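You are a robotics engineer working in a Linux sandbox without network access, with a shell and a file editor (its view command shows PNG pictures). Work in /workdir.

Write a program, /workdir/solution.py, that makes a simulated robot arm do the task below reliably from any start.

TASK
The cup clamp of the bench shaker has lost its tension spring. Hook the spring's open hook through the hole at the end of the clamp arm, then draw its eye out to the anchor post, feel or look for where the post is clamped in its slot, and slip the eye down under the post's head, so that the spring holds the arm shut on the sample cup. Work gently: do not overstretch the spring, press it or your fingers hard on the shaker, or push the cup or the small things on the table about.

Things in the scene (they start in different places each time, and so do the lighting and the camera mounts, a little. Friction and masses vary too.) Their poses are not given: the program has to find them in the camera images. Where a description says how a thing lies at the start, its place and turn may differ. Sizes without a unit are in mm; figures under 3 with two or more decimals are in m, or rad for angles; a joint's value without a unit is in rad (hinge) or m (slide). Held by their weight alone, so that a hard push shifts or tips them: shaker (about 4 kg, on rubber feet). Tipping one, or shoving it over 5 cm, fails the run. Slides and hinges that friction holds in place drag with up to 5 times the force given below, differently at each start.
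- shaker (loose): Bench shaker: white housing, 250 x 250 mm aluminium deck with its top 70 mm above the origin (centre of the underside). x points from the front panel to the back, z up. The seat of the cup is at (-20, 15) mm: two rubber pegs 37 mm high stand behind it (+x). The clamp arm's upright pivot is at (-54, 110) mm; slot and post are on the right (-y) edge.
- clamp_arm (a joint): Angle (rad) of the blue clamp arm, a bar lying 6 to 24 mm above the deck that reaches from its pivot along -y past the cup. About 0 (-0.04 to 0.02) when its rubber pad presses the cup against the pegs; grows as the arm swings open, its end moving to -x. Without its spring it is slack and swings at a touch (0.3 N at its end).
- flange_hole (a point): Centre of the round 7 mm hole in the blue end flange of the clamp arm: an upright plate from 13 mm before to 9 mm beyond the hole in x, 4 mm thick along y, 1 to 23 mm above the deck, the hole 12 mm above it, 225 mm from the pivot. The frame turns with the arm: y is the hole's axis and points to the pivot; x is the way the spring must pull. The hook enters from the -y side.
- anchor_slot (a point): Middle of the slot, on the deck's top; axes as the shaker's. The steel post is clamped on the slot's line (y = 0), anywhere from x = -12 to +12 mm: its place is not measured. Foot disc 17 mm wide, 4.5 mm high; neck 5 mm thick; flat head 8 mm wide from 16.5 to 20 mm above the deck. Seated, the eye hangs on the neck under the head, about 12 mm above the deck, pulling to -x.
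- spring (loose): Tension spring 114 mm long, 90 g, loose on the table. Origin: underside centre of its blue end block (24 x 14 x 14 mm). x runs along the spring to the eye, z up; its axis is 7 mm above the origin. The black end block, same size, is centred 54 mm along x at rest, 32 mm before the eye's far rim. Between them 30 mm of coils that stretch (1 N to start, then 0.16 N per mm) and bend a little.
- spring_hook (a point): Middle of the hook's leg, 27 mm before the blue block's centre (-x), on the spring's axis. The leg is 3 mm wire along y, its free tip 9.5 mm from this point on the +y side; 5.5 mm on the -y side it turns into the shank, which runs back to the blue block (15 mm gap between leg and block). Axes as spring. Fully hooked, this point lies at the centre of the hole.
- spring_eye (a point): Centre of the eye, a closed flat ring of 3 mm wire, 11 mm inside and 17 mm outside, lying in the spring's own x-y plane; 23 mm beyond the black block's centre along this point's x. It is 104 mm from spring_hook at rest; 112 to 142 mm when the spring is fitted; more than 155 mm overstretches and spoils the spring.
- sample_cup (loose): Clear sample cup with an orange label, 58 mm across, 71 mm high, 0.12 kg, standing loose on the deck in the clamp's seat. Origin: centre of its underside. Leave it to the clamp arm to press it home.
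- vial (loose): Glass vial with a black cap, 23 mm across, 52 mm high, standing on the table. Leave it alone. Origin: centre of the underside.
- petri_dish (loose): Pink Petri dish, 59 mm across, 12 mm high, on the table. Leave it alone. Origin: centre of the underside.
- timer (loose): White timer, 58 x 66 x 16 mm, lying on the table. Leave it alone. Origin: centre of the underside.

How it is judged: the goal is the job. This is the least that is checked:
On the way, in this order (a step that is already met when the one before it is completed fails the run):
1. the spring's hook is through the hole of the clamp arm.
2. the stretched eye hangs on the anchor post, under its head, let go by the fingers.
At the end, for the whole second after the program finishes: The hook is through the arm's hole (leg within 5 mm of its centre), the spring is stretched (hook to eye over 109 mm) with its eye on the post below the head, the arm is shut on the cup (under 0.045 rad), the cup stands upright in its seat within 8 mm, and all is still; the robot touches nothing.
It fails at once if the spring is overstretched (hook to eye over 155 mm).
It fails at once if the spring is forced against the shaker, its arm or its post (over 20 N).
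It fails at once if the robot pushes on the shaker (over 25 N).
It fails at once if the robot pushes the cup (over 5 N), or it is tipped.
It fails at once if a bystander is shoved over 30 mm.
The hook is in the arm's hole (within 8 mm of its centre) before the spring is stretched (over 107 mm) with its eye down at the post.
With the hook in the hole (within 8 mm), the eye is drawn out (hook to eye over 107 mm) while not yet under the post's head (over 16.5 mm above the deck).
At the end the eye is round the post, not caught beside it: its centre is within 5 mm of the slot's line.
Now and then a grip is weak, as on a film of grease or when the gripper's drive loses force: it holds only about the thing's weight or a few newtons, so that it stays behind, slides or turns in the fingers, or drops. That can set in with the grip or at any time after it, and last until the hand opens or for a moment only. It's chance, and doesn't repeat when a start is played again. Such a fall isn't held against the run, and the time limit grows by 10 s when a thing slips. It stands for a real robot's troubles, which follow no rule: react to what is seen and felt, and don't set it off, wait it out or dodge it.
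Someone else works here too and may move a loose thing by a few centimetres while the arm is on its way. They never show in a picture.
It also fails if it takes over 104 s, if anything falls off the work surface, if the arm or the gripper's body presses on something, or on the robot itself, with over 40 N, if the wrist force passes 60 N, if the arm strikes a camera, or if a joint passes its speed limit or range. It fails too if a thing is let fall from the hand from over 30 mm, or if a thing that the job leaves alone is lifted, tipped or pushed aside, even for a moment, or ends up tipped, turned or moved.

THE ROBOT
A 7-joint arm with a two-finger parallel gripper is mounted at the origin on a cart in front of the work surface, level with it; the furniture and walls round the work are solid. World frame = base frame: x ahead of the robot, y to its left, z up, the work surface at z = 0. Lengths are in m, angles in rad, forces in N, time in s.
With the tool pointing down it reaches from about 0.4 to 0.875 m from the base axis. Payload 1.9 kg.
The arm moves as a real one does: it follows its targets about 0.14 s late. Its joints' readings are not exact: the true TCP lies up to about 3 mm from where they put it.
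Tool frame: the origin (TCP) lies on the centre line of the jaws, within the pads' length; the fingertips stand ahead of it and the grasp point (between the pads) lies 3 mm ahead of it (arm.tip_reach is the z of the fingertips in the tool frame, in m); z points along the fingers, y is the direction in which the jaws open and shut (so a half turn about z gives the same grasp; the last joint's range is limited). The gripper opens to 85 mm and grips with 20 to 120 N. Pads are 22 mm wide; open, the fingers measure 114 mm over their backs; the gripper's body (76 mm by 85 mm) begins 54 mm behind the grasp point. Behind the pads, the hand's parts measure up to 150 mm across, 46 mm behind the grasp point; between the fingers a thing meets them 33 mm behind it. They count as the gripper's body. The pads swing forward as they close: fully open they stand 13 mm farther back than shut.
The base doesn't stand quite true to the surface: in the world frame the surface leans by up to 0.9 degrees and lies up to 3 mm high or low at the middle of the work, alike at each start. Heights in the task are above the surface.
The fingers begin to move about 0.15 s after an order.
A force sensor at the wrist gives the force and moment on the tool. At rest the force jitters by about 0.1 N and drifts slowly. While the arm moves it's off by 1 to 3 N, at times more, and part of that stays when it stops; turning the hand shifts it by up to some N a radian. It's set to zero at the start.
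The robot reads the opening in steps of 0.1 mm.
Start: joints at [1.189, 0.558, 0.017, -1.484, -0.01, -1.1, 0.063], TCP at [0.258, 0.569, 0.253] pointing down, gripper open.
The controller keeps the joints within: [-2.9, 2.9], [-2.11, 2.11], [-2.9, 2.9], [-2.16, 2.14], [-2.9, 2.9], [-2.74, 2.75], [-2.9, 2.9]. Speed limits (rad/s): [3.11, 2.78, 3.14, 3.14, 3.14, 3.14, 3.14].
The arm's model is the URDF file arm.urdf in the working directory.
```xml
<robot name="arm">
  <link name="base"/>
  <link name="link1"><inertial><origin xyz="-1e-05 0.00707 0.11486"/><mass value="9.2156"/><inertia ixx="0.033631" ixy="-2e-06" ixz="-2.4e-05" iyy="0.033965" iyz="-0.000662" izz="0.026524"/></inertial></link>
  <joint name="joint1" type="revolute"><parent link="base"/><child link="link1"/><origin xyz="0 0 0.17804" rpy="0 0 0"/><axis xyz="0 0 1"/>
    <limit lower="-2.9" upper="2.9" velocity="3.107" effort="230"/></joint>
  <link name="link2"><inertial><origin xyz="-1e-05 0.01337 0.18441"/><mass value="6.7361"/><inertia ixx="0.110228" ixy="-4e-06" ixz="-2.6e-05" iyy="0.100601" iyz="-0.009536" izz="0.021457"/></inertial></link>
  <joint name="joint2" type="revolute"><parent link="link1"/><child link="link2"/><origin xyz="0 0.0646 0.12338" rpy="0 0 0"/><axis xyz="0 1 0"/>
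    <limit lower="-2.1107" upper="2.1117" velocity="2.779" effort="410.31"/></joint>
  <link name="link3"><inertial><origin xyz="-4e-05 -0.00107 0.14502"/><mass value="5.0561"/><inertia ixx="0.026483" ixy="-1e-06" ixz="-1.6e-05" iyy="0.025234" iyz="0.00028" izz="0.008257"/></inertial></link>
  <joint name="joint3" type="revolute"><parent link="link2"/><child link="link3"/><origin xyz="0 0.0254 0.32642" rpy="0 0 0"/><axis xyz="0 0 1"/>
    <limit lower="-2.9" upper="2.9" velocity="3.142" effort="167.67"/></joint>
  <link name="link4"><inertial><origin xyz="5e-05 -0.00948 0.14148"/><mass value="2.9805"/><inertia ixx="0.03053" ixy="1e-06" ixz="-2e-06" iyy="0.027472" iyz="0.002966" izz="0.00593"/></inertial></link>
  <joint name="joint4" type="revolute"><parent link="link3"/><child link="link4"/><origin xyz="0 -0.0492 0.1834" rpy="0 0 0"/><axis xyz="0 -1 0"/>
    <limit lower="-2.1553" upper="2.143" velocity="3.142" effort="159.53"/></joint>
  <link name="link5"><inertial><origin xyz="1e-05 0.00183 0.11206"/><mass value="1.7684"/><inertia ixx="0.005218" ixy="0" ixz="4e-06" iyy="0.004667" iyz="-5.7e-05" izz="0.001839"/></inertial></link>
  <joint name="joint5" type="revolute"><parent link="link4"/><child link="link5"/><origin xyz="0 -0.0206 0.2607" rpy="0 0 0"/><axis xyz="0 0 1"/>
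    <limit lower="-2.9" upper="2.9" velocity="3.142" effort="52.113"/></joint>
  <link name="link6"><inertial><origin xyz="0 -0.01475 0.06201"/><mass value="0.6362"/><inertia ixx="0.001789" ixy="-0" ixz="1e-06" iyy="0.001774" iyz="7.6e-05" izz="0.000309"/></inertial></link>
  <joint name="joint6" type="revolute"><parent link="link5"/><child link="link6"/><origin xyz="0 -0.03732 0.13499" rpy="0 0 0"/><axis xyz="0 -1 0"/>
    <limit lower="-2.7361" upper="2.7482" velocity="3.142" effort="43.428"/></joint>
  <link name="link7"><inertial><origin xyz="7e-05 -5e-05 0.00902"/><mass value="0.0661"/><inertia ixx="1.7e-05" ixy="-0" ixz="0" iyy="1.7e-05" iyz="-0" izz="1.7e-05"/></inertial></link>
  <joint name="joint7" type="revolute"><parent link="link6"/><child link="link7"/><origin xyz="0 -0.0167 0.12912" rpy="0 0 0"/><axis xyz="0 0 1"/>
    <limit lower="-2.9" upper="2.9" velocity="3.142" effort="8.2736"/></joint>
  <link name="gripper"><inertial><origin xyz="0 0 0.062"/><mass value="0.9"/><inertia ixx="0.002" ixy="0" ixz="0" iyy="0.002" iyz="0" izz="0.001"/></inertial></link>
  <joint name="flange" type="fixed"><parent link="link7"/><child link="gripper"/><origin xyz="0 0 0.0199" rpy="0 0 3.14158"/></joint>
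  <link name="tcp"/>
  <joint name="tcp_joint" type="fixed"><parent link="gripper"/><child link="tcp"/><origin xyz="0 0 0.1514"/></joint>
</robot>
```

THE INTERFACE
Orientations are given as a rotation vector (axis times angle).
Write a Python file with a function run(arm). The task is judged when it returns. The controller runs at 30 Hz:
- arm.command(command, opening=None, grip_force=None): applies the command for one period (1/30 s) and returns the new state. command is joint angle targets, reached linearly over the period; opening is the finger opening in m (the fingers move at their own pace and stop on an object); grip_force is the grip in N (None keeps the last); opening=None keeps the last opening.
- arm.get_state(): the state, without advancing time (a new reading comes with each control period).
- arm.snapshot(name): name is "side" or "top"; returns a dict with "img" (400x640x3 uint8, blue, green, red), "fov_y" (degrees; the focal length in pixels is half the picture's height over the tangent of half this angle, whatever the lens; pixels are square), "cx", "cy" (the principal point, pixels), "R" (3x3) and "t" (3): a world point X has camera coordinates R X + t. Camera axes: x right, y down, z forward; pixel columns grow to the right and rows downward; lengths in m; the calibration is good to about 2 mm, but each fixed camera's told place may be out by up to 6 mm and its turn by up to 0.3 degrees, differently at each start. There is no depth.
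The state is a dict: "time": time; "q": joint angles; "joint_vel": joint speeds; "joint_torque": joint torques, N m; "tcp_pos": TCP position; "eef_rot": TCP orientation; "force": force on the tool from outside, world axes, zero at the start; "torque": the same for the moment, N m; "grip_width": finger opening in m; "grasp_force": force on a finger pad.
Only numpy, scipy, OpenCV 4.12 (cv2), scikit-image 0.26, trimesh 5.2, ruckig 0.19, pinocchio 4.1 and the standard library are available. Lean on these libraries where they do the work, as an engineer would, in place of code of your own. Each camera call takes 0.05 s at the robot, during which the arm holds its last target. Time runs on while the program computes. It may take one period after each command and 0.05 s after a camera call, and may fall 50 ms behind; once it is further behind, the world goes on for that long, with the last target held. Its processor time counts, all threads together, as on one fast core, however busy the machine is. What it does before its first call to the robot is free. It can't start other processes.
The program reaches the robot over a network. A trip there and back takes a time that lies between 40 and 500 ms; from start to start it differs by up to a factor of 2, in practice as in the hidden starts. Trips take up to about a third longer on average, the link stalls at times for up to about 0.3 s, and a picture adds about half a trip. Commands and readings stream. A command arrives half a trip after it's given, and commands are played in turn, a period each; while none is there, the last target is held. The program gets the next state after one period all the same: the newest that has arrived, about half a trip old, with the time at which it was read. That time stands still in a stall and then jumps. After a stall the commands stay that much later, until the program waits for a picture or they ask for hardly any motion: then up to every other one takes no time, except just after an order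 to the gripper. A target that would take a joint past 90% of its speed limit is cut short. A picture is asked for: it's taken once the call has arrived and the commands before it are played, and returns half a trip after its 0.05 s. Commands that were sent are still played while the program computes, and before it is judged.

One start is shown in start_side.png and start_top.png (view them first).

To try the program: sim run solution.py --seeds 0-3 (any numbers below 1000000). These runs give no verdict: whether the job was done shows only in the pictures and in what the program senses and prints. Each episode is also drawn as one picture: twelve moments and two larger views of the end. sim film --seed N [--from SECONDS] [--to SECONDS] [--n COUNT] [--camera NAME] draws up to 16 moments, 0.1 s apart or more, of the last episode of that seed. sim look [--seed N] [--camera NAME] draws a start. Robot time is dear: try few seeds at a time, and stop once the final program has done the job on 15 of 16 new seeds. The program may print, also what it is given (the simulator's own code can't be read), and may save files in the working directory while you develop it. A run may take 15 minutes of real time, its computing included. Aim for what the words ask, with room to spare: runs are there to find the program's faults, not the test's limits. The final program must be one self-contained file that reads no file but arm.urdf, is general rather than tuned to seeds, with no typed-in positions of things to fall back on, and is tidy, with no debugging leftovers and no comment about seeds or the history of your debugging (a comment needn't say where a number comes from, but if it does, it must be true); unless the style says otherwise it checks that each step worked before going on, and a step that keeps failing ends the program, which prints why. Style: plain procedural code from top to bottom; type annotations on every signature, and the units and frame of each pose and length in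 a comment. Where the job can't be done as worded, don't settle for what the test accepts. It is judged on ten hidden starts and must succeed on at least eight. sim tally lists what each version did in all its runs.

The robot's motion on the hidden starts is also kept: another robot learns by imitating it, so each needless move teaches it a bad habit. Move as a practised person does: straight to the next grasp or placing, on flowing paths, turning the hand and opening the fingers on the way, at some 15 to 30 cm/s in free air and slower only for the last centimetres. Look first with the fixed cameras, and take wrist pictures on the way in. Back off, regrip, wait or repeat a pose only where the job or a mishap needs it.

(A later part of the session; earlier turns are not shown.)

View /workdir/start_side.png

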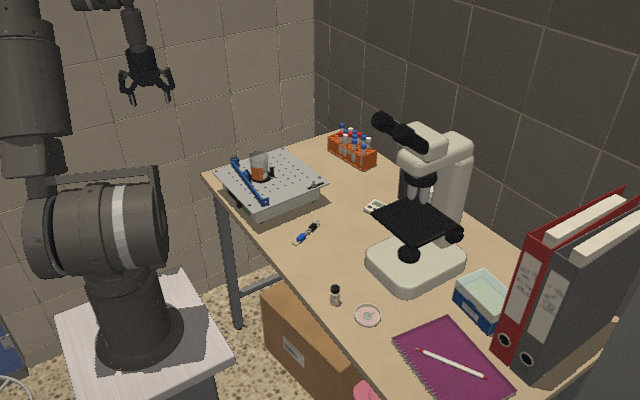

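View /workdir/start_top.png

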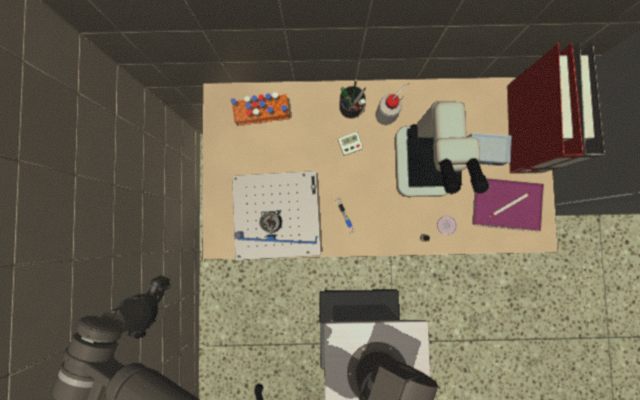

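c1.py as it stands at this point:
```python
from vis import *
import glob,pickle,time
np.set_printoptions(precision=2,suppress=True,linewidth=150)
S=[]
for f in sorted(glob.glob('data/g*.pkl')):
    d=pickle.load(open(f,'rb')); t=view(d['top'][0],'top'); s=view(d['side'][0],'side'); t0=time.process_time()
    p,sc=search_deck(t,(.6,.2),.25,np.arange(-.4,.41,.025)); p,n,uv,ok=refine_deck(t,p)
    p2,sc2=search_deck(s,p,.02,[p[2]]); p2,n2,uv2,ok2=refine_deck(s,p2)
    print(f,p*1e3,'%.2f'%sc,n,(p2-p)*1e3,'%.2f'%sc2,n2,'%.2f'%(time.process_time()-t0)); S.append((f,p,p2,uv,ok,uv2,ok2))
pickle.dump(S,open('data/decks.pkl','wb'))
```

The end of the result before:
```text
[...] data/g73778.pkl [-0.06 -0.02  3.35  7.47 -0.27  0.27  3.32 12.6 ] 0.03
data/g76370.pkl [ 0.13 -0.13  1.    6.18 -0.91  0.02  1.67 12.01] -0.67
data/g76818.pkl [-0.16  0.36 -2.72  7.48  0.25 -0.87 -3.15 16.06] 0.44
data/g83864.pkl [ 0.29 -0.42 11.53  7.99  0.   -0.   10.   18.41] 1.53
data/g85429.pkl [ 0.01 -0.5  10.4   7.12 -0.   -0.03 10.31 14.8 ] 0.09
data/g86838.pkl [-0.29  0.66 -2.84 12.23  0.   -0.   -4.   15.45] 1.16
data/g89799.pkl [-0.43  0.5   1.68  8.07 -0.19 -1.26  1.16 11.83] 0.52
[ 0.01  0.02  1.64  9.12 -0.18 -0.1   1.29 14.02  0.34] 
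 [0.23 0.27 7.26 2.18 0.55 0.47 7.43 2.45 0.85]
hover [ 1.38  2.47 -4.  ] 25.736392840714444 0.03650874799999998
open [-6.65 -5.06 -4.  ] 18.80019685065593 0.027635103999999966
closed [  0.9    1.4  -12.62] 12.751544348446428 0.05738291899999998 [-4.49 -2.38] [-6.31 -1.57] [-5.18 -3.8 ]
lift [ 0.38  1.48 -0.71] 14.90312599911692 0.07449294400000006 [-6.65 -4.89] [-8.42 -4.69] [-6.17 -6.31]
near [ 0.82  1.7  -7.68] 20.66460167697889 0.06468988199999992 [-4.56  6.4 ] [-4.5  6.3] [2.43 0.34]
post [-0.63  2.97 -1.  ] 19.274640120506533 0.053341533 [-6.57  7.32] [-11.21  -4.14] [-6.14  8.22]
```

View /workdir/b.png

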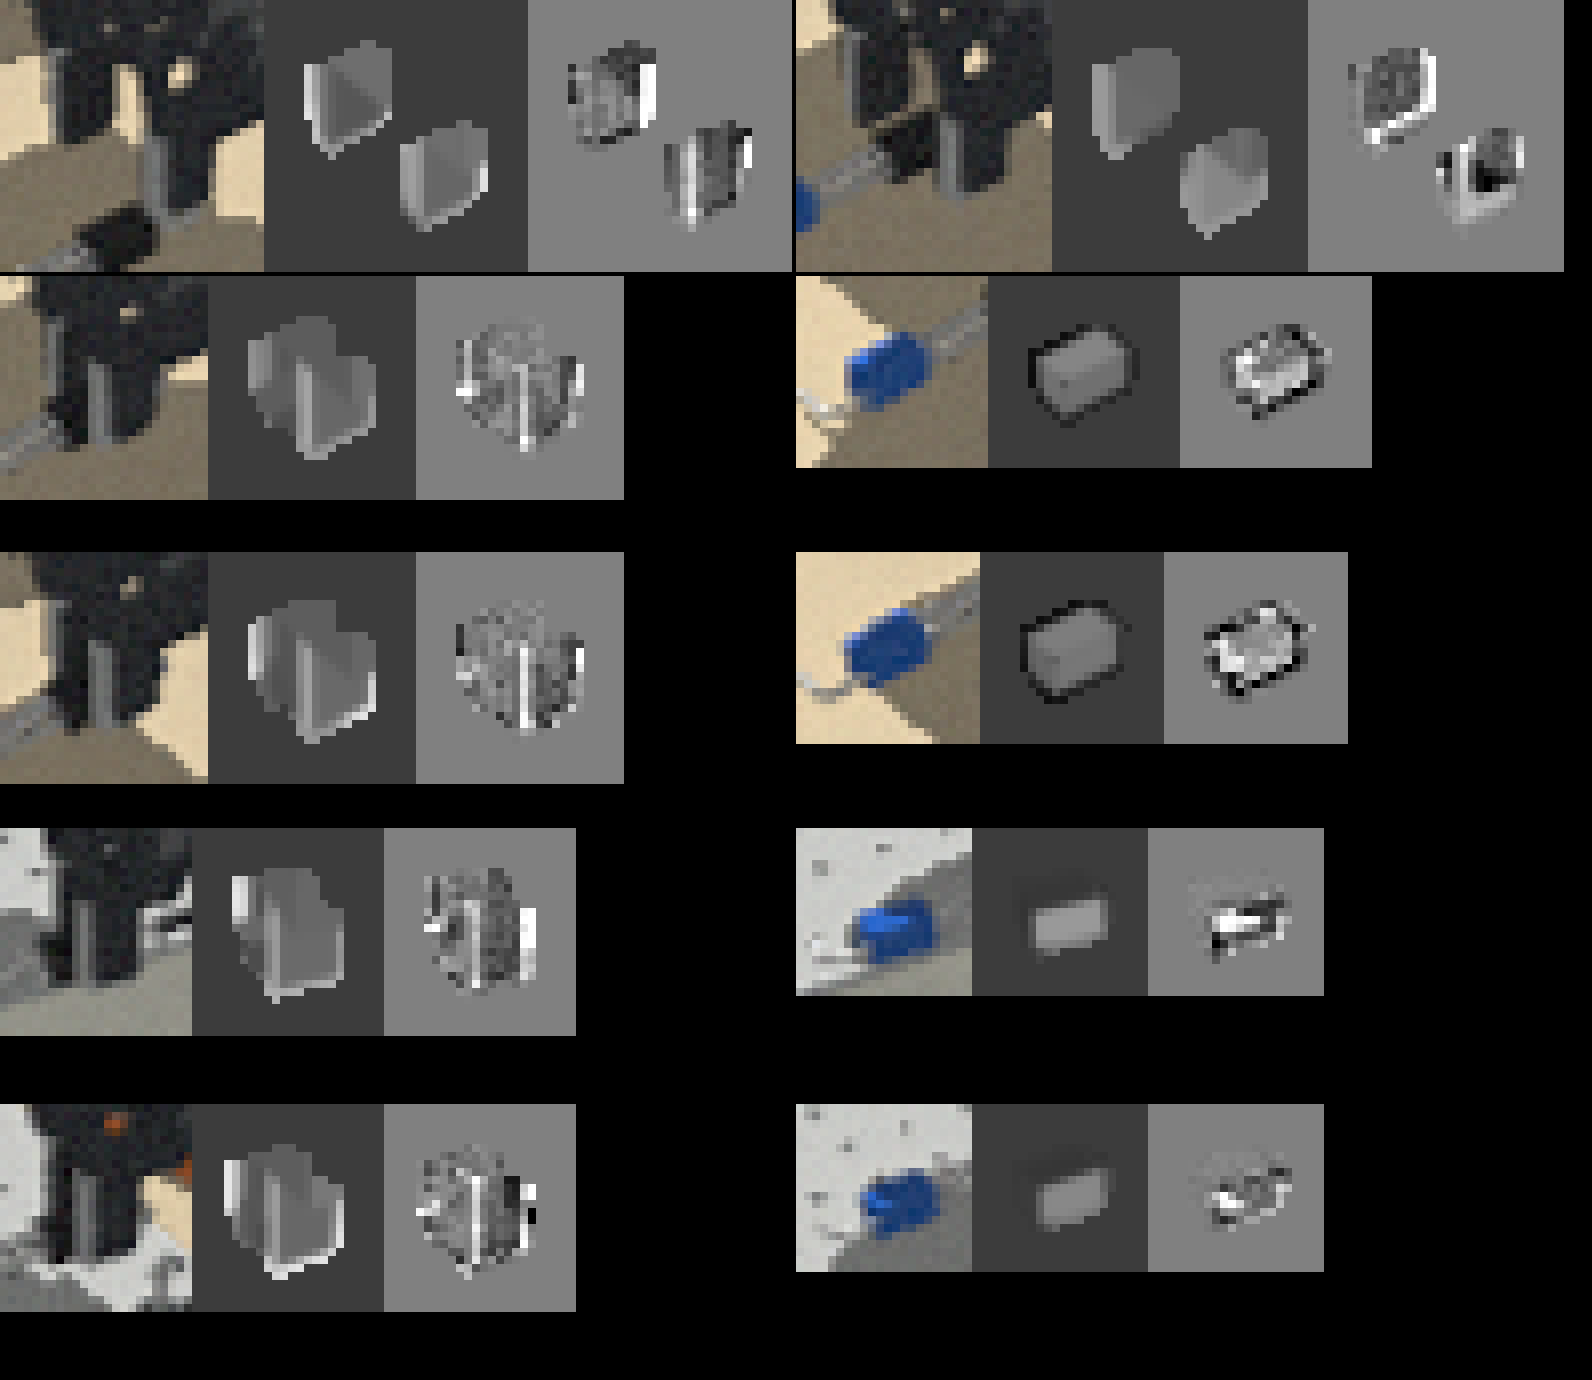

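```bash
cd /workdir; export OMP_NUM_THREADS=1 OPENBLAS_NUM_THREADS=1
cat > p1.py <<'E'
"""Fit the tension spring to the cup clamp of the bench shaker.

The spring is held by its black block for the whole job: picked up, hooked into the clamp
arm, drawn out, and lowered over the post. Things are measured by fitting box models to
the pictures; the hook and the eye go in under force guard.

Units: m, rad, N and s; `* MM` marks millimetres. Poses are 4x4 matrices. Frames:
  table   the world frame levelled onto the work surface (z = 0 on it); the default frame
  deck    the shaker's axes, origin in the middle of the deck's top
  hole    the clamp arm's axes, origin at the centre of the flange's hole
  spring  the spring's axes, origin at the centre of the black block
  hand    the tool frame turned half round x: origin at the TCP, z up along the fingers
"""
from dataclasses import dataclass, replace
from itertools import product
from typing import Any, Callable, Iterator, Sequence

import cv2
import numpy as np
import pinocchio as pin
import ruckig
from numpy.typing import ArrayLike
from scipy.interpolate import BSpline
from scipy.ndimage import map_coordinates
from scipy.optimize import least_squares
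from scipy.spatial.transform import Rotation
from scipy.special import ndtr
from skimage.feature import peak_local_max

Array = np.ndarray
Box = tuple[Array, Array]  # pose of the centre (table frame), edge lengths (m)

MM = 1e-3
PERIOD = 1 / 30  # s


class Mishap(Exception):
    """A step did not work."""


def pose(x: float = 0, y: float = 0, z: float = 0,
         yaw: float = 0, pitch: float = 0, roll: float = 0) -> Array:
    """Pose from a shift (m) and z-y-x angles (rad)."""
    frame = np.eye(4)
    frame[:3, :3] = pin.rpy.rpyToMatrix(roll, pitch, yaw)
    frame[:3, 3] = x, y, z
    return frame


def apply(frame: Array, points: ArrayLike) -> Array:
    """Points (m) given in `frame`, expressed in that frame's parent."""
    return np.asarray(points) @ frame[:3, :3].T + frame[:3, 3]


def local(frame: Array, points: ArrayLike) -> Array:
    """Points (m) given in the parent of `frame`, expressed in `frame`."""
    return (np.asarray(points) - frame[:3, 3]) @ frame[:3, :3]


def yaw_of(frame: Array) -> float:
    """Heading (rad) of a frame's x axis in its parent."""
    return float(np.arctan2(frame[1, 0], frame[0, 0]))


# Table frame in the world frame. The lean is the same at each start; it was measured by
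# fitting the deck in both cameras over many starts.
TABLE = pose(z=-2.6 * MM + 4 * MM - 0.16 * MM, pitch=0.0035, roll=-0.0041)

# The shaker. Lengths in m, deck frame; the dots and the slot were measured in pictures.
DECK_HEIGHT = 70 * MM  # above the table
DECK_HALF = 125 * MM
GRID_X, GRID_Y = np.arange(-87.5, 88, 25), np.arange(-65, 86, 25)  # mm, the deck's holes
SCREWS = list(product((-115, 115), (-88, 115)))  # mm
DOTS = np.array([(x, y, 0) for x, y in [*product(GRID_X, GRID_Y), *SCREWS]]) * MM
PIVOT = np.array([-54, 110, 12]) * MM  # at the height of the hole
ARM_LENGTH = 225 * MM  # pivot to hole
SLOT = np.array([83, -115, 0]) * MM

# The spring at rest. Lengths in m along x of the spring frame.
BLUE_X, HOOK_X, EYE_X = -54 * MM, -81 * MM, 23 * MM
BLOCK_HALF = 7 * MM  # half the width and height of a block


# ---------------------------------------------------------------- pictures

@dataclass
class View:
    """A picture with its camera."""
    image: Array  # blue, green, red
    camera: Array  # pose of the camera, table frame
    focal: float  # pixels
    centre: Array  # principal point, pixels
    blur: float  # standard deviation of the lens's blur, pixels


LENS_BLUR = {"top": 0.75, "side": 0.4}  # pixels
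BRIGHTNESS = np.full((3, 1), 1 / 3)  # channel mixes used for fitting
BLUENESS = np.array([[1, 0.15], [0, 0.15], [-1, 0.15]])


def make_view(shot: dict[str, Any], name: str, shift: ArrayLike = (0, 0, 0)) -> View:
    """View of a snapshot, with the camera's told place corrected by `shift` (m, table)."""
    world = np.eye(4)
    world[:3, :3], world[:3, 3] = shot["R"], shot["t"]
    focal = shot["img"].shape[0] / 2 / np.tan(np.radians(shot["fov_y"]) / 2)
    return View(shot["img"].astype(np.float32), pose(*shift) @ np.linalg.inv(world @ TABLE),
                focal, np.array([shot["cx"], shot["cy"]]), LENS_BLUR[name])


def project(view: View, points: ArrayLike) -> Array:
    """Pixels (column, row) of points (m, table frame)."""
    seen = local(view.camera, points)
    return seen[..., :2] / seen[..., 2:] * view.focal + view.centre


def unproject(view: View, pixel: Array, height: float) -> Array:
    """Point (m, table frame) seen at a pixel, given its height (m) above the table."""
    ray = view.camera[:3, :3] @ np.append((pixel - view.centre) / view.focal, 1)
    return view.camera[:3, 3] + ray * (height - view.camera[2, 3]) / ray[2]


def sample(view: View, channel: Array, points: Array) -> Array:
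    """Values of a one-channel picture at points (m, table frame)."""
    pixels = project(view, points)
    return map_coordinates(channel, [pixels[..., 1], pixels[..., 0]], order=1, mode="nearest")


def blue_share(view: View) -> Array:
    """How blue each pixel is, whatever its brightness: about 0 for grey, 0.5 for blue."""
    blue, red = view.image[..., 0], view.image[..., 2]
    return (blue - red) / (blue + red + 20)


def box(frame: Array, low: ArrayLike, high: ArrayLike) -> Box:
    """Box between two corners given in mm in `frame` (a pose in the table frame)."""
    low, high = np.array(low) * MM, np.array(high) * MM
    centre = frame.copy()
    centre[:3, 3] = apply(frame, (low + high) / 2)
    return centre, high - low


def render(view: View, boxes: list[Box], pixels: Array) -> tuple[Array, Array]:
    """Share of each pixel taken by each box's three near faces, and by the background.

    The boxes are listed from far to near. A face is drawn as two crossed, blurred strips.
    """
    frames = np.array([frame for frame, _ in boxes])
    sizes = np.array([size for _, size in boxes])
    axes = frames[:, :3, :3].transpose(0, 2, 1) * sizes[:, :, None] / 2
    middle = frames[:, None, :3, 3]
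    middle = middle + axes * np.sign((axes * (view.camera[:3, 3] - middle)).sum(2, keepdims=True))
    centre = project(view, middle)
    first, second = (project(view, middle + np.roll(axes, k, 1)) - centre for k in (1, 2))
    area = np.abs(first[..., 0] * second[..., 1] - first[..., 1] * second[..., 0])[..., None]
    cover = np.ones((len(boxes), 3, len(pixels)))
    for edge in first, second:
        length = np.linalg.norm(edge, axis=2, keepdims=True) + 1e-9
        normal = edge[..., ::-1] * (1, -1) / length
        across = normal @ pixels.T - (normal * centre).sum(2, keepdims=True)
        half = area / length
        cover *= ndtr((half - across) / view.blur) - ndtr((-half - across) / view.blur)
    rest = np.ones(len(pixels))
    for faces in cover[::-1]:
        total = faces.sum(0)
        faces *= rest / np.maximum(total, 1)
        rest = rest * (1 - np.minimum(total, 1))
    return cover.reshape(-1, len(pixels)), rest


def window(view: View, boxes: list[Box], margin: int) -> Array:
    """Grid of pixels (rows x columns x 2) round the boxes, with a margin in pixels."""
    corners = np.array(list(product((-0.5, 0.5), repeat=3)))
    pixels = np.vstack([project(view, apply(frame, corners * size)) for frame, size in boxes])
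    low, high = pixels.min(0).astype(int) - margin, pixels.max(0).astype(int) + margin + 2
    if (low < 0).any() or (high > view.image.shape[1::-1]).any():
        raise Mishap("a thing lies outside the picture")
    return np.stack(np.meshgrid(np.arange(low[0], high[0]), np.arange(low[1], high[1])), -1)


def misfit(view: View, boxes: list[Box], pixels: Array, seen: Array, behind: Array,
           weight: Array) -> Array:
    """Picture minus model at the pixels, each face having the colour that suits it best."""
    cover, rest = render(view, boxes, pixels)
    own = seen - rest[:, None] * behind
    alike = 0.05 * np.kron(np.eye(len(boxes)), np.eye(3) - 0.3333)  # ties a box's faces weakly
    colours = np.linalg.solve(cover * weight @ cover.T + alike, cover * weight @ own)
    return own - cover.T @ colours


def fit(view: View, model: Callable[[Array], tuple[list[Box], list[Box]]], count: int,
        channels: Array) -> tuple[Array, float]:
    """Fit `count` offsets (m, near zero) of a model to the picture; returns them and the misfit.

    The model gives all its boxes, and those whose pixels are compared. The background is
    filled in from the pixels round the model, and stray pixels are weighted down.
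    """
    offsets, probe = np.zeros(count), 0.1 * MM
    for _ in range(3):
        boxes, focus = model(offsets)
        grid = window(view, focus, 4)
        pixels = grid.reshape(-1, 2)
        seen = view.image[grid[..., 1], grid[..., 0]] @ channels
        clear = render(view, boxes, pixels)[1].reshape(*grid.shape[:2], 1) ** 40 + 1e-12
        spread = cv2.GaussianBlur(np.dstack([seen * clear, clear]), (15, 15), 1.0)
        behind = spread[..., :-1] / spread[..., -1:]
        used = render(replace(view, blur=view.blur + 0.3), focus, pixels)[1] < 0.95
        data = pixels[used], seen.reshape(len(pixels), -1)[used], behind.reshape(len(pixels), -1)[used]
        weight = np.ones(used.sum())
        for _ in range(3):
            error = misfit(view, model(offsets)[0], *data, weight)
            root = np.sqrt(weight)[:, None]
            slopes = np.array([((misfit(view, model(offsets + step)[0], *data, weight) - error) * root).ravel()
                               for step in probe * np.eye(count)]) / probe
            change = np.linalg.lstsq(slopes.T, -(error * root).ravel(), rcond=None)[0]
            offsets = offsets + change.clip(-1.5 * MM, 1.5 * MM)
            size = np.linalg.norm(error, axis=1)
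            weight = 1 / (1 + (size / (3 * np.median(size))) ** 2)
    return offsets, float(np.sqrt((error ** 2).mean()))


# ---------------------------------------------------------------- finding things

def search_deck(view: View, centre: ArrayLike, reach: float, yaws: Sequence[float]) -> Array:
    """Rough pose of the deck, within `reach` (m) of `centre` (x, y in m, table frame)."""
    cell, half = 2.5 * MM, 64
    grey = view.image.mean(2)
    dark = 1 - grey / np.maximum(cv2.morphologyEx(grey, cv2.MORPH_CLOSE, np.ones((5, 5))), 1)
    steps = np.arange(-reach - half * cell, reach + half * cell, cell)
    x, y = np.meshgrid(centre[0] + steps, centre[1] + steps, indexing="ij")
    plan = sample(view, np.minimum(dark, 0.3), np.dstack([x, y, np.full_like(x, DECK_HEIGHT)]))
    plan = cv2.GaussianBlur(plan, (0, 0), 0.7)
    # Marks as x, y (mm, deck frame) and weight; the blank border tells the grid's rows apart.
    marks = np.array([*product(GRID_X, GRID_Y, [1]), *((*screw, 3) for screw in SCREWS),
                      *product(range(58, 110, 5), [-115], [1]),
                      *product(GRID_X, (-90, 110), [-0.7]), *product((-112.5, 112.5), GRID_Y, [-0.7])])
    matches = []
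    for yaw in yaws:
        cells = np.round(marks[:, :2] * MM @ pose(yaw=yaw)[:2, :2].T / cell + half).astype(int)
        template = np.zeros((2 * half + 1, 2 * half + 1), np.float32)
        template[cells[:, 0], cells[:, 1]] = marks[:, 2]
        template = cv2.GaussianBlur(template, (0, 0), 1) - cv2.GaussianBlur(template, (0, 0), 2.5)
        _, score, _, (j, i) = cv2.minMaxLoc(cv2.matchTemplate(plan, template, cv2.TM_CCORR))
        matches.append((score, x[i + half, 0], y[0, j + half], DECK_HEIGHT, yaw))
    return pose(*max(matches)[1:])


def dot_centres(view: View, expected: Array) -> tuple[Array, Array]:
    """Centres (pixels) of dark dots near the expected pixels, and which dots stand clear."""
    near = np.round(expected).astype(int)[:, None] + list(product(range(-3, 4), repeat=2))
    near = near.clip(0, np.array(view.image.shape[1::-1]) - 1)
    grey = view.image[near[..., 1], near[..., 0]].mean(2)
    radius = np.linalg.norm(near - expected[:, None], axis=2)
    low, level, high = np.nanpercentile(np.where(radius > 2.4, np.where(radius < 3.4, grey, np.nan), np.nan),
                                        (10, 50, 90), axis=1)
    dark = np.clip(0.975 - grey / (level[:, None] + 1e-6), 0, None) * (radius < 2.4)
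    mass = dark.sum(1)
    clear = (high - low < 0.12 * level) & (mass > 0.12) & (mass < 4)
    return (dark[..., None] * near).sum(1)[clear] / mass[clear, None], clear


def find_deck(view: View, centre: ArrayLike, reach: float, yaws: Sequence[float]) -> Array:
    """Pose of the deck (table frame), from its dots. Arguments as for search_deck."""
    deck = search_deck(view, centre, reach, yaws)
    for _ in range(3):
        found, clear = dot_centres(view, project(view, apply(deck, DOTS)))
        if clear.sum() < 8:
            raise Mishap("the shaker's deck was not found")
        result = least_squares(
            lambda p: (project(view, apply(deck @ pose(p[0], p[1], 0, p[2]), DOTS[clear])) - found).ravel(),
            np.zeros(3), loss="cauchy", f_scale=0.25, x_scale=(MM, MM, 0.01))
        deck = deck @ pose(*result.x[:2], 0, result.x[2])
    if np.median(np.abs(result.fun)) > 0.35:
        raise Mishap("the deck's dots do not fit")
    return deck


def hole_pose(deck: Array, angle: float) -> Array:
    """Pose of the flange's hole (table frame) with the clamp arm open by `angle` (rad)."""
    return deck @ pose(*PIVOT, yaw=-angle) @ pose(y=-ARM_LENGTH)


def flange_boxes(hole: Array) -> list[Box]:
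    """The end of the bar, the flange and its hole, for the hole's pose in the table frame."""
    return [box(hole, (-13, -1, -6), (-7, 75, 12)), box(hole, (-13, -2, -11), (9, 2, 11)),
            box(hole, (-2, -1, -1.5), (2, 1, 1.5))]


def arm_angle(view: View, deck: Array) -> float:
    """Angle (rad) of the clamp arm, from the line of its blue bar."""
    bar = np.array([(-10, y, 4) for y in range(0, 200, 4)]) * MM  # hole frame
    angles = np.arange(-0.06, 0.45, 0.002)
    blue = sample(view, blue_share(view), np.array([apply(hole_pose(deck, a), bar) for a in angles])).mean(1)
    if blue.max() - np.median(blue) < 0.08:
        raise Mishap("the clamp arm was not found")
    excess = np.clip(blue - (blue.max() + np.median(blue)) / 2, 0, None)
    return float(np.average(angles, weights=excess))


def find_hole(view: View, deck: Array) -> Array:
    """Pose of the flange's hole (table frame)."""
    rough = hole_pose(deck, arm_angle(view, deck))

    def model(offsets: Array) -> tuple[list[Box], list[Box]]:
        hole = rough @ pose(*offsets)
        return flange_boxes(hole), [box(hole, (-13, -2, -11), (9, 20, 11))]

    offsets, _ = fit(view, model, 2, BLUENESS)
    if np.linalg.norm(offsets) > 5 * MM:
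        raise Mishap("the flange was not found at the end of the clamp arm")
    return rough @ pose(*offsets)


def find_post(view: View, deck: Array) -> float:
    """Place of the post along its slot (m, from the slot's middle)."""
    def model(offsets: Array, start: float) -> tuple[list[Box], list[Box]]:
        slot = deck @ pose(*SLOT) @ pose(offsets[1], offsets[2])
        post = slot @ pose(start + offsets[0])
        post = post @ pose(yaw=np.arctan2(*local(post, view.camera[:3, 3])[1::-1]))
        parts = [box(slot, (-27, -4, 0), (27, 4, 0.2)), box(post, (-7.5, -7.5, 0), (7.5, 7.5, 4.5)),
                 box(post, (-2, -2.4, 4.5), (2, 2.4, 16.5)), box(post, (-3.4, -3.7, 16.5), (3.4, 3.7, 20))]
        return [box(slot, (-42, -10, -4), (42, 45, 0)), box(slot, (28, 23, 0), (36, 31, 1)), *parts], parts

    region = [box(deck @ pose(*SLOT), (-30, -6, 0), (30, 9, 20))]
    pixels = window(view, region, 0).reshape(-1, 2)
    pixels = pixels[render(view, region, pixels)[1] < 0.5]
    seen = view.image[pixels[:, 1], pixels[:, 0]] @ BRIGHTNESS
    start = min(np.arange(-12, 13, 2) * MM, key=lambda x: (
        misfit(view, model(np.zeros(3), x)[0], pixels, seen, seen, np.ones(len(pixels))) ** 2).sum())
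    return start + fit(view, lambda offsets: model(offsets, start), 3, BRIGHTNESS)[0][0]


def spring_boxes(spring: Array) -> list[Box]:
    """Black block, coils and blue block, for the spring's pose in the table frame."""
    return [box(spring, (-12, -7, -7), (12, 7, 7)), box(spring, (-42, -4.5, -4.5), (-12, 4.5, 4.5)),
            box(spring, (-66, -7, -7), (-42, 7, 7))]


def find_spring(view: View, deck: Array) -> Array:
    """Pose (table frame) of the spring, lying on the table or the deck."""
    blue = cv2.GaussianBlur(blue_share(view), (0, 0), 1)
    light = np.log(cv2.GaussianBlur(view.image.mean(2), (0, 0), 0.7) + 10)
    # Probes (m, from the blue block): each block's middle, then its two flanks.
    probes = np.array([(x, y, 0) for x in (0, 54) for y in (0, -22, 22)]) * MM
    yaws = np.arange(-np.pi, np.pi, 0.03)
    turned = np.array([apply(pose(yaw=yaw), probes) for yaw in yaws])
    candidates = []
    for peak in peak_local_max(blue, min_distance=2, threshold_abs=0.1)[:, ::-1]:
        place = unproject(view, peak, DECK_HEIGHT + BLOCK_HALF)
        x, y, _ = local(deck, place)
        if max(abs(x), abs(y)) > DECK_HALF + 5 * MM:
            place = unproject(view, peak, BLOCK_HALF)
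        elif y > -70 * MM:  # the clamp arm's side of the deck
            continue
        if not 0.3 < np.hypot(*place[:2]) < 0.9:  # out of reach
            continue
        blues, lights = sample(view, blue, place + turned), sample(view, light, place + turned)
        tint = (blues[:, 0] - blues[:, 1:].max(1)).clip(0)
        shade = (lights[:, 4:].min(1) - lights[:, 3]).clip(0) + (lights[:, 4:].mean(1) - lights[:, 3]).clip(0)
        score = tint * shade
        candidates.append((score.max(), *place, yaws[score.argmax()]))
    if not candidates or max(candidates)[0] < 0.05:
        raise Mishap("the spring was not found")
    rough = pose(*max(candidates)[1:]) @ pose(-BLUE_X)

    def placed(offsets: Array) -> Array:  # along, then sideways at the black and the blue block
        return rough @ pose(offsets[0], offsets[1], yaw=(offsets[2] - offsets[1]) / BLUE_X)

    def model(offsets: Array) -> tuple[list[Box], list[Box]]:
        boxes = spring_boxes(placed(offsets))
        return sorted(boxes, key=lambda part: -local(view.camera, part[0][:3, 3])[2]), boxes[::2]

    return placed(fit(view, model, 3, np.eye(3))[0])


def find_blue_block(view: View, block: Array) -> Array:
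    """Shift (m, table frame, level) from the blue block's expected pose to where it is seen."""
    blue = cv2.GaussianBlur(blue_share(view), (0, 0), 1.5)
    near = np.round(project(view, block[:3, 3])).astype(int) + list(product(range(-4, 5), repeat=2))
    values = blue[near[:, 1], near[:, 0]]
    if values.max() < 0.1:
        raise Mishap("the spring's blue block is not where it should be")
    pixel = np.average(near, axis=0, weights=(values - 0.7 * values.max()).clip(0))
    start = unproject(view, pixel, block[2, 3]) - block[:3, 3]

    def model(offsets: Array) -> tuple[list[Box], list[Box]]:
        boxes = spring_boxes(pose(*start) @ pose(*offsets) @ block @ pose(-BLUE_X))
        return boxes[1:], boxes[2:]

    return start + np.append(fit(view, model, 2, BLUENESS)[0], 0)
E
cat > t1.py <<'E'
from p1 import *
import glob,pickle,time
np.set_printoptions(precision=2,suppress=True,linewidth=170)
R=[]
for f in sorted(glob.glob('data/g*.pkl')):
    d=pickle.load(open(f,'rb')); t=make_view(d['top'][0],'top'); s=make_view(d['side'][0],'side'); T=[time.process_time()]
    k=find_deck(t,(.6,.2),.25,np.arange(-.4,.41,.025));T.append(time.process_time())
    k2=find_deck(s,k[:2,3],.03,[yaw_of(k)]);T.append(time.process_time())
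    pt,ps=find_post(t,k),find_post(s,k2);T.append(time.process_time())
    h=find_hole(s,k2); at,as_=arm_angle(t,k),arm_angle(s,k2);T.append(time.process_time())
    a,b=find_spring(t,k),find_spring(s,k2);T.append(time.process_time())
    bl=find_blue_block(s,b@pose(BLUE_X));T.append(time.process_time())
    la,lb=local(k,a[:3,3]),local(k2,b[:3,3])
    row=np.r_[(pt-ps)*1e3,(at-as_)*225,local(hole_pose(k2,at),h[:3,3])[:2]*1e3,(lb-la)[:2]*1e3,(yaw_of(b)-yaw_of(a))*54,local(b,b[:3,3]+bl)[:2]*1e3]; R.append(row)
    print(f[5:11],row,'spring',a[:2,3]*1e3,'%.2f'%yaw_of(a),'D %.0f'%(-la[1]*1e3-125))
print(np.diff(T)); print(np.mean(R,0),'\n',np.std(R,0))
E
python t1.py
```

```text
g0.pkl [-0.3   1.16 -0.28  0.13  2.01 -0.92 -0.92 -1.49  0.05] spring [492.89   4.69] 0.04 D 117
g02200 [-0.06 -0.82 -1.92 -0.7  -1.79 -2.87 -0.18  0.43 -0.91] spring [514.08  54.32] 0.19 D 163
g1.pkl [-0.83 -1.22 -2.17 -1.94 -1.24 -3.24 -1.72 -0.51  0.15] spring [579.44  26.43] -0.08 D 151
g10082 [-0.6   1.02 -0.98  0.16  0.72 -0.73  0.03 -1.45 -0.97] spring [609.7   19.36] 0.04 D 197
g10963 [-0.32  5.36  5.74 -0.15 -0.89 -1.11  0.7   0.   -0.75] spring [520.63  36.46] 0.23 D 146
g13938 [ 1.28  1.76 -0.13  0.4   0.74  0.6   0.53 -1.45 -1.14] spring [504.16 116.72] -0.04 D 22
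g2.pkl [-0.45  1.43  0.3   0.59 -0.7   0.21 -0.31  0.83 -1.33] spring [616.24 -17.67] -0.42 D 133
g21132 [ 0.79  1.08 -0.73 -0.45  1.16 -1.73 -0.76 -0.74 -0.65] spring [594.35  86.9 ] 0.77 D 44
g3.pkl [-0.46  0.78 -0.9   1.24  0.11  4.62 -0.12  0.31 -0.78] spring [558.24 -37.56] -0.16 D 289
g35939 [  0.61   1.12  -0.6   -0.19 -61.94 -42.22 -85.43   9.15   0.1 ] spring [503.05 -27.8 ] -0.20 D 197
g37122 [-0.8  -0.32 -1.53  0.01 -1.04 -2.24  0.07  0.7  -0.31] spring [564.31  37.4 ] 0.21 D 134
g43839 [ 0.6   5.93  5.12  1.74  0.64  0.26  0.02 -0.62 -0.44] spring [547.28  65.05] 0.10 D 93
g46396 [ 0.08  1.38 -1.18 -0.96  8.04  0.44  0.28 -9.19 -0.96] spring [579.94  94.68] 0.23 D 40
g47034 [-0.05  5.94  4.91 -0.19 -1.1  -2.25  0.18  0.15 -0.16] spring [497.96   8.42] -0.28 D 117
g48364 [ 0.13  1.15 -0.44  0.3   0.06  0.33 -0.16 -1.05 -0.62] spring [500.94  14.03] 0.32 D 233
g65805 [ 0.4   2.79 -1.18 -0.87  0.05 -2.88  0.55  0.03 -0.27] spring [589.33 -18.35] -0.59 D 115
g73461 [-0.8  -1.25 -1.83  0.5  -0.68  0.2  -0.11  0.29  0.41] spring [521.45   8.5 ] -0.18 D 77
g73778 [-0.09  0.54 -1.12 -1.28  5.53  2.81 -0.19 -8.55 -1.75] spring [512.35 -23.09] 0.51 D 276
g76370 [-1.09 -1.59 -2.15  0.17  0.48  0.08 -0.46 -1.64 -0.87] spring [586.43  91.98] 0.26 D 161
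g76818 [ 0.35 -1.05 -2.47 -1.22  1.92 -4.8  -1.27 -2.45 -0.9 ] spring [537.81   5.29] 0.43 D 145
g83864 [ 0.09  4.22  1.88  1.5   2.36  1.06 -1.27 -2.83 -1.73] spring [574.06  78.07] 0.25 D 33
g85429 [ 0.26  1.38  0.11 -0.33  0.65 -0.54  0.08 -1.66 -0.88] spring [538.7   29.32] 0.34 D 67
g86838 [-0.61  2.87 -0.74 -0.41  3.45 -2.4  -0.7  -3.85 -0.71] spring [603.32  35.03] 0.23 D 66
g89799 [-0.34 -2.22 -3.28 -1.8   1.79 -6.17 -0.41 -1.27 -0.21] spring [529.33  49.78] 0.48 D 231
[0.08 0.02 0.05 0.03 0.07 0.01]
[-0.09  1.31 -0.23 -0.16 -1.65 -2.65 -3.82 -1.12 -0.65] 
 [ 0.57  2.24  2.32  0.91 12.76  8.55 17.03  3.27  0.54]
```

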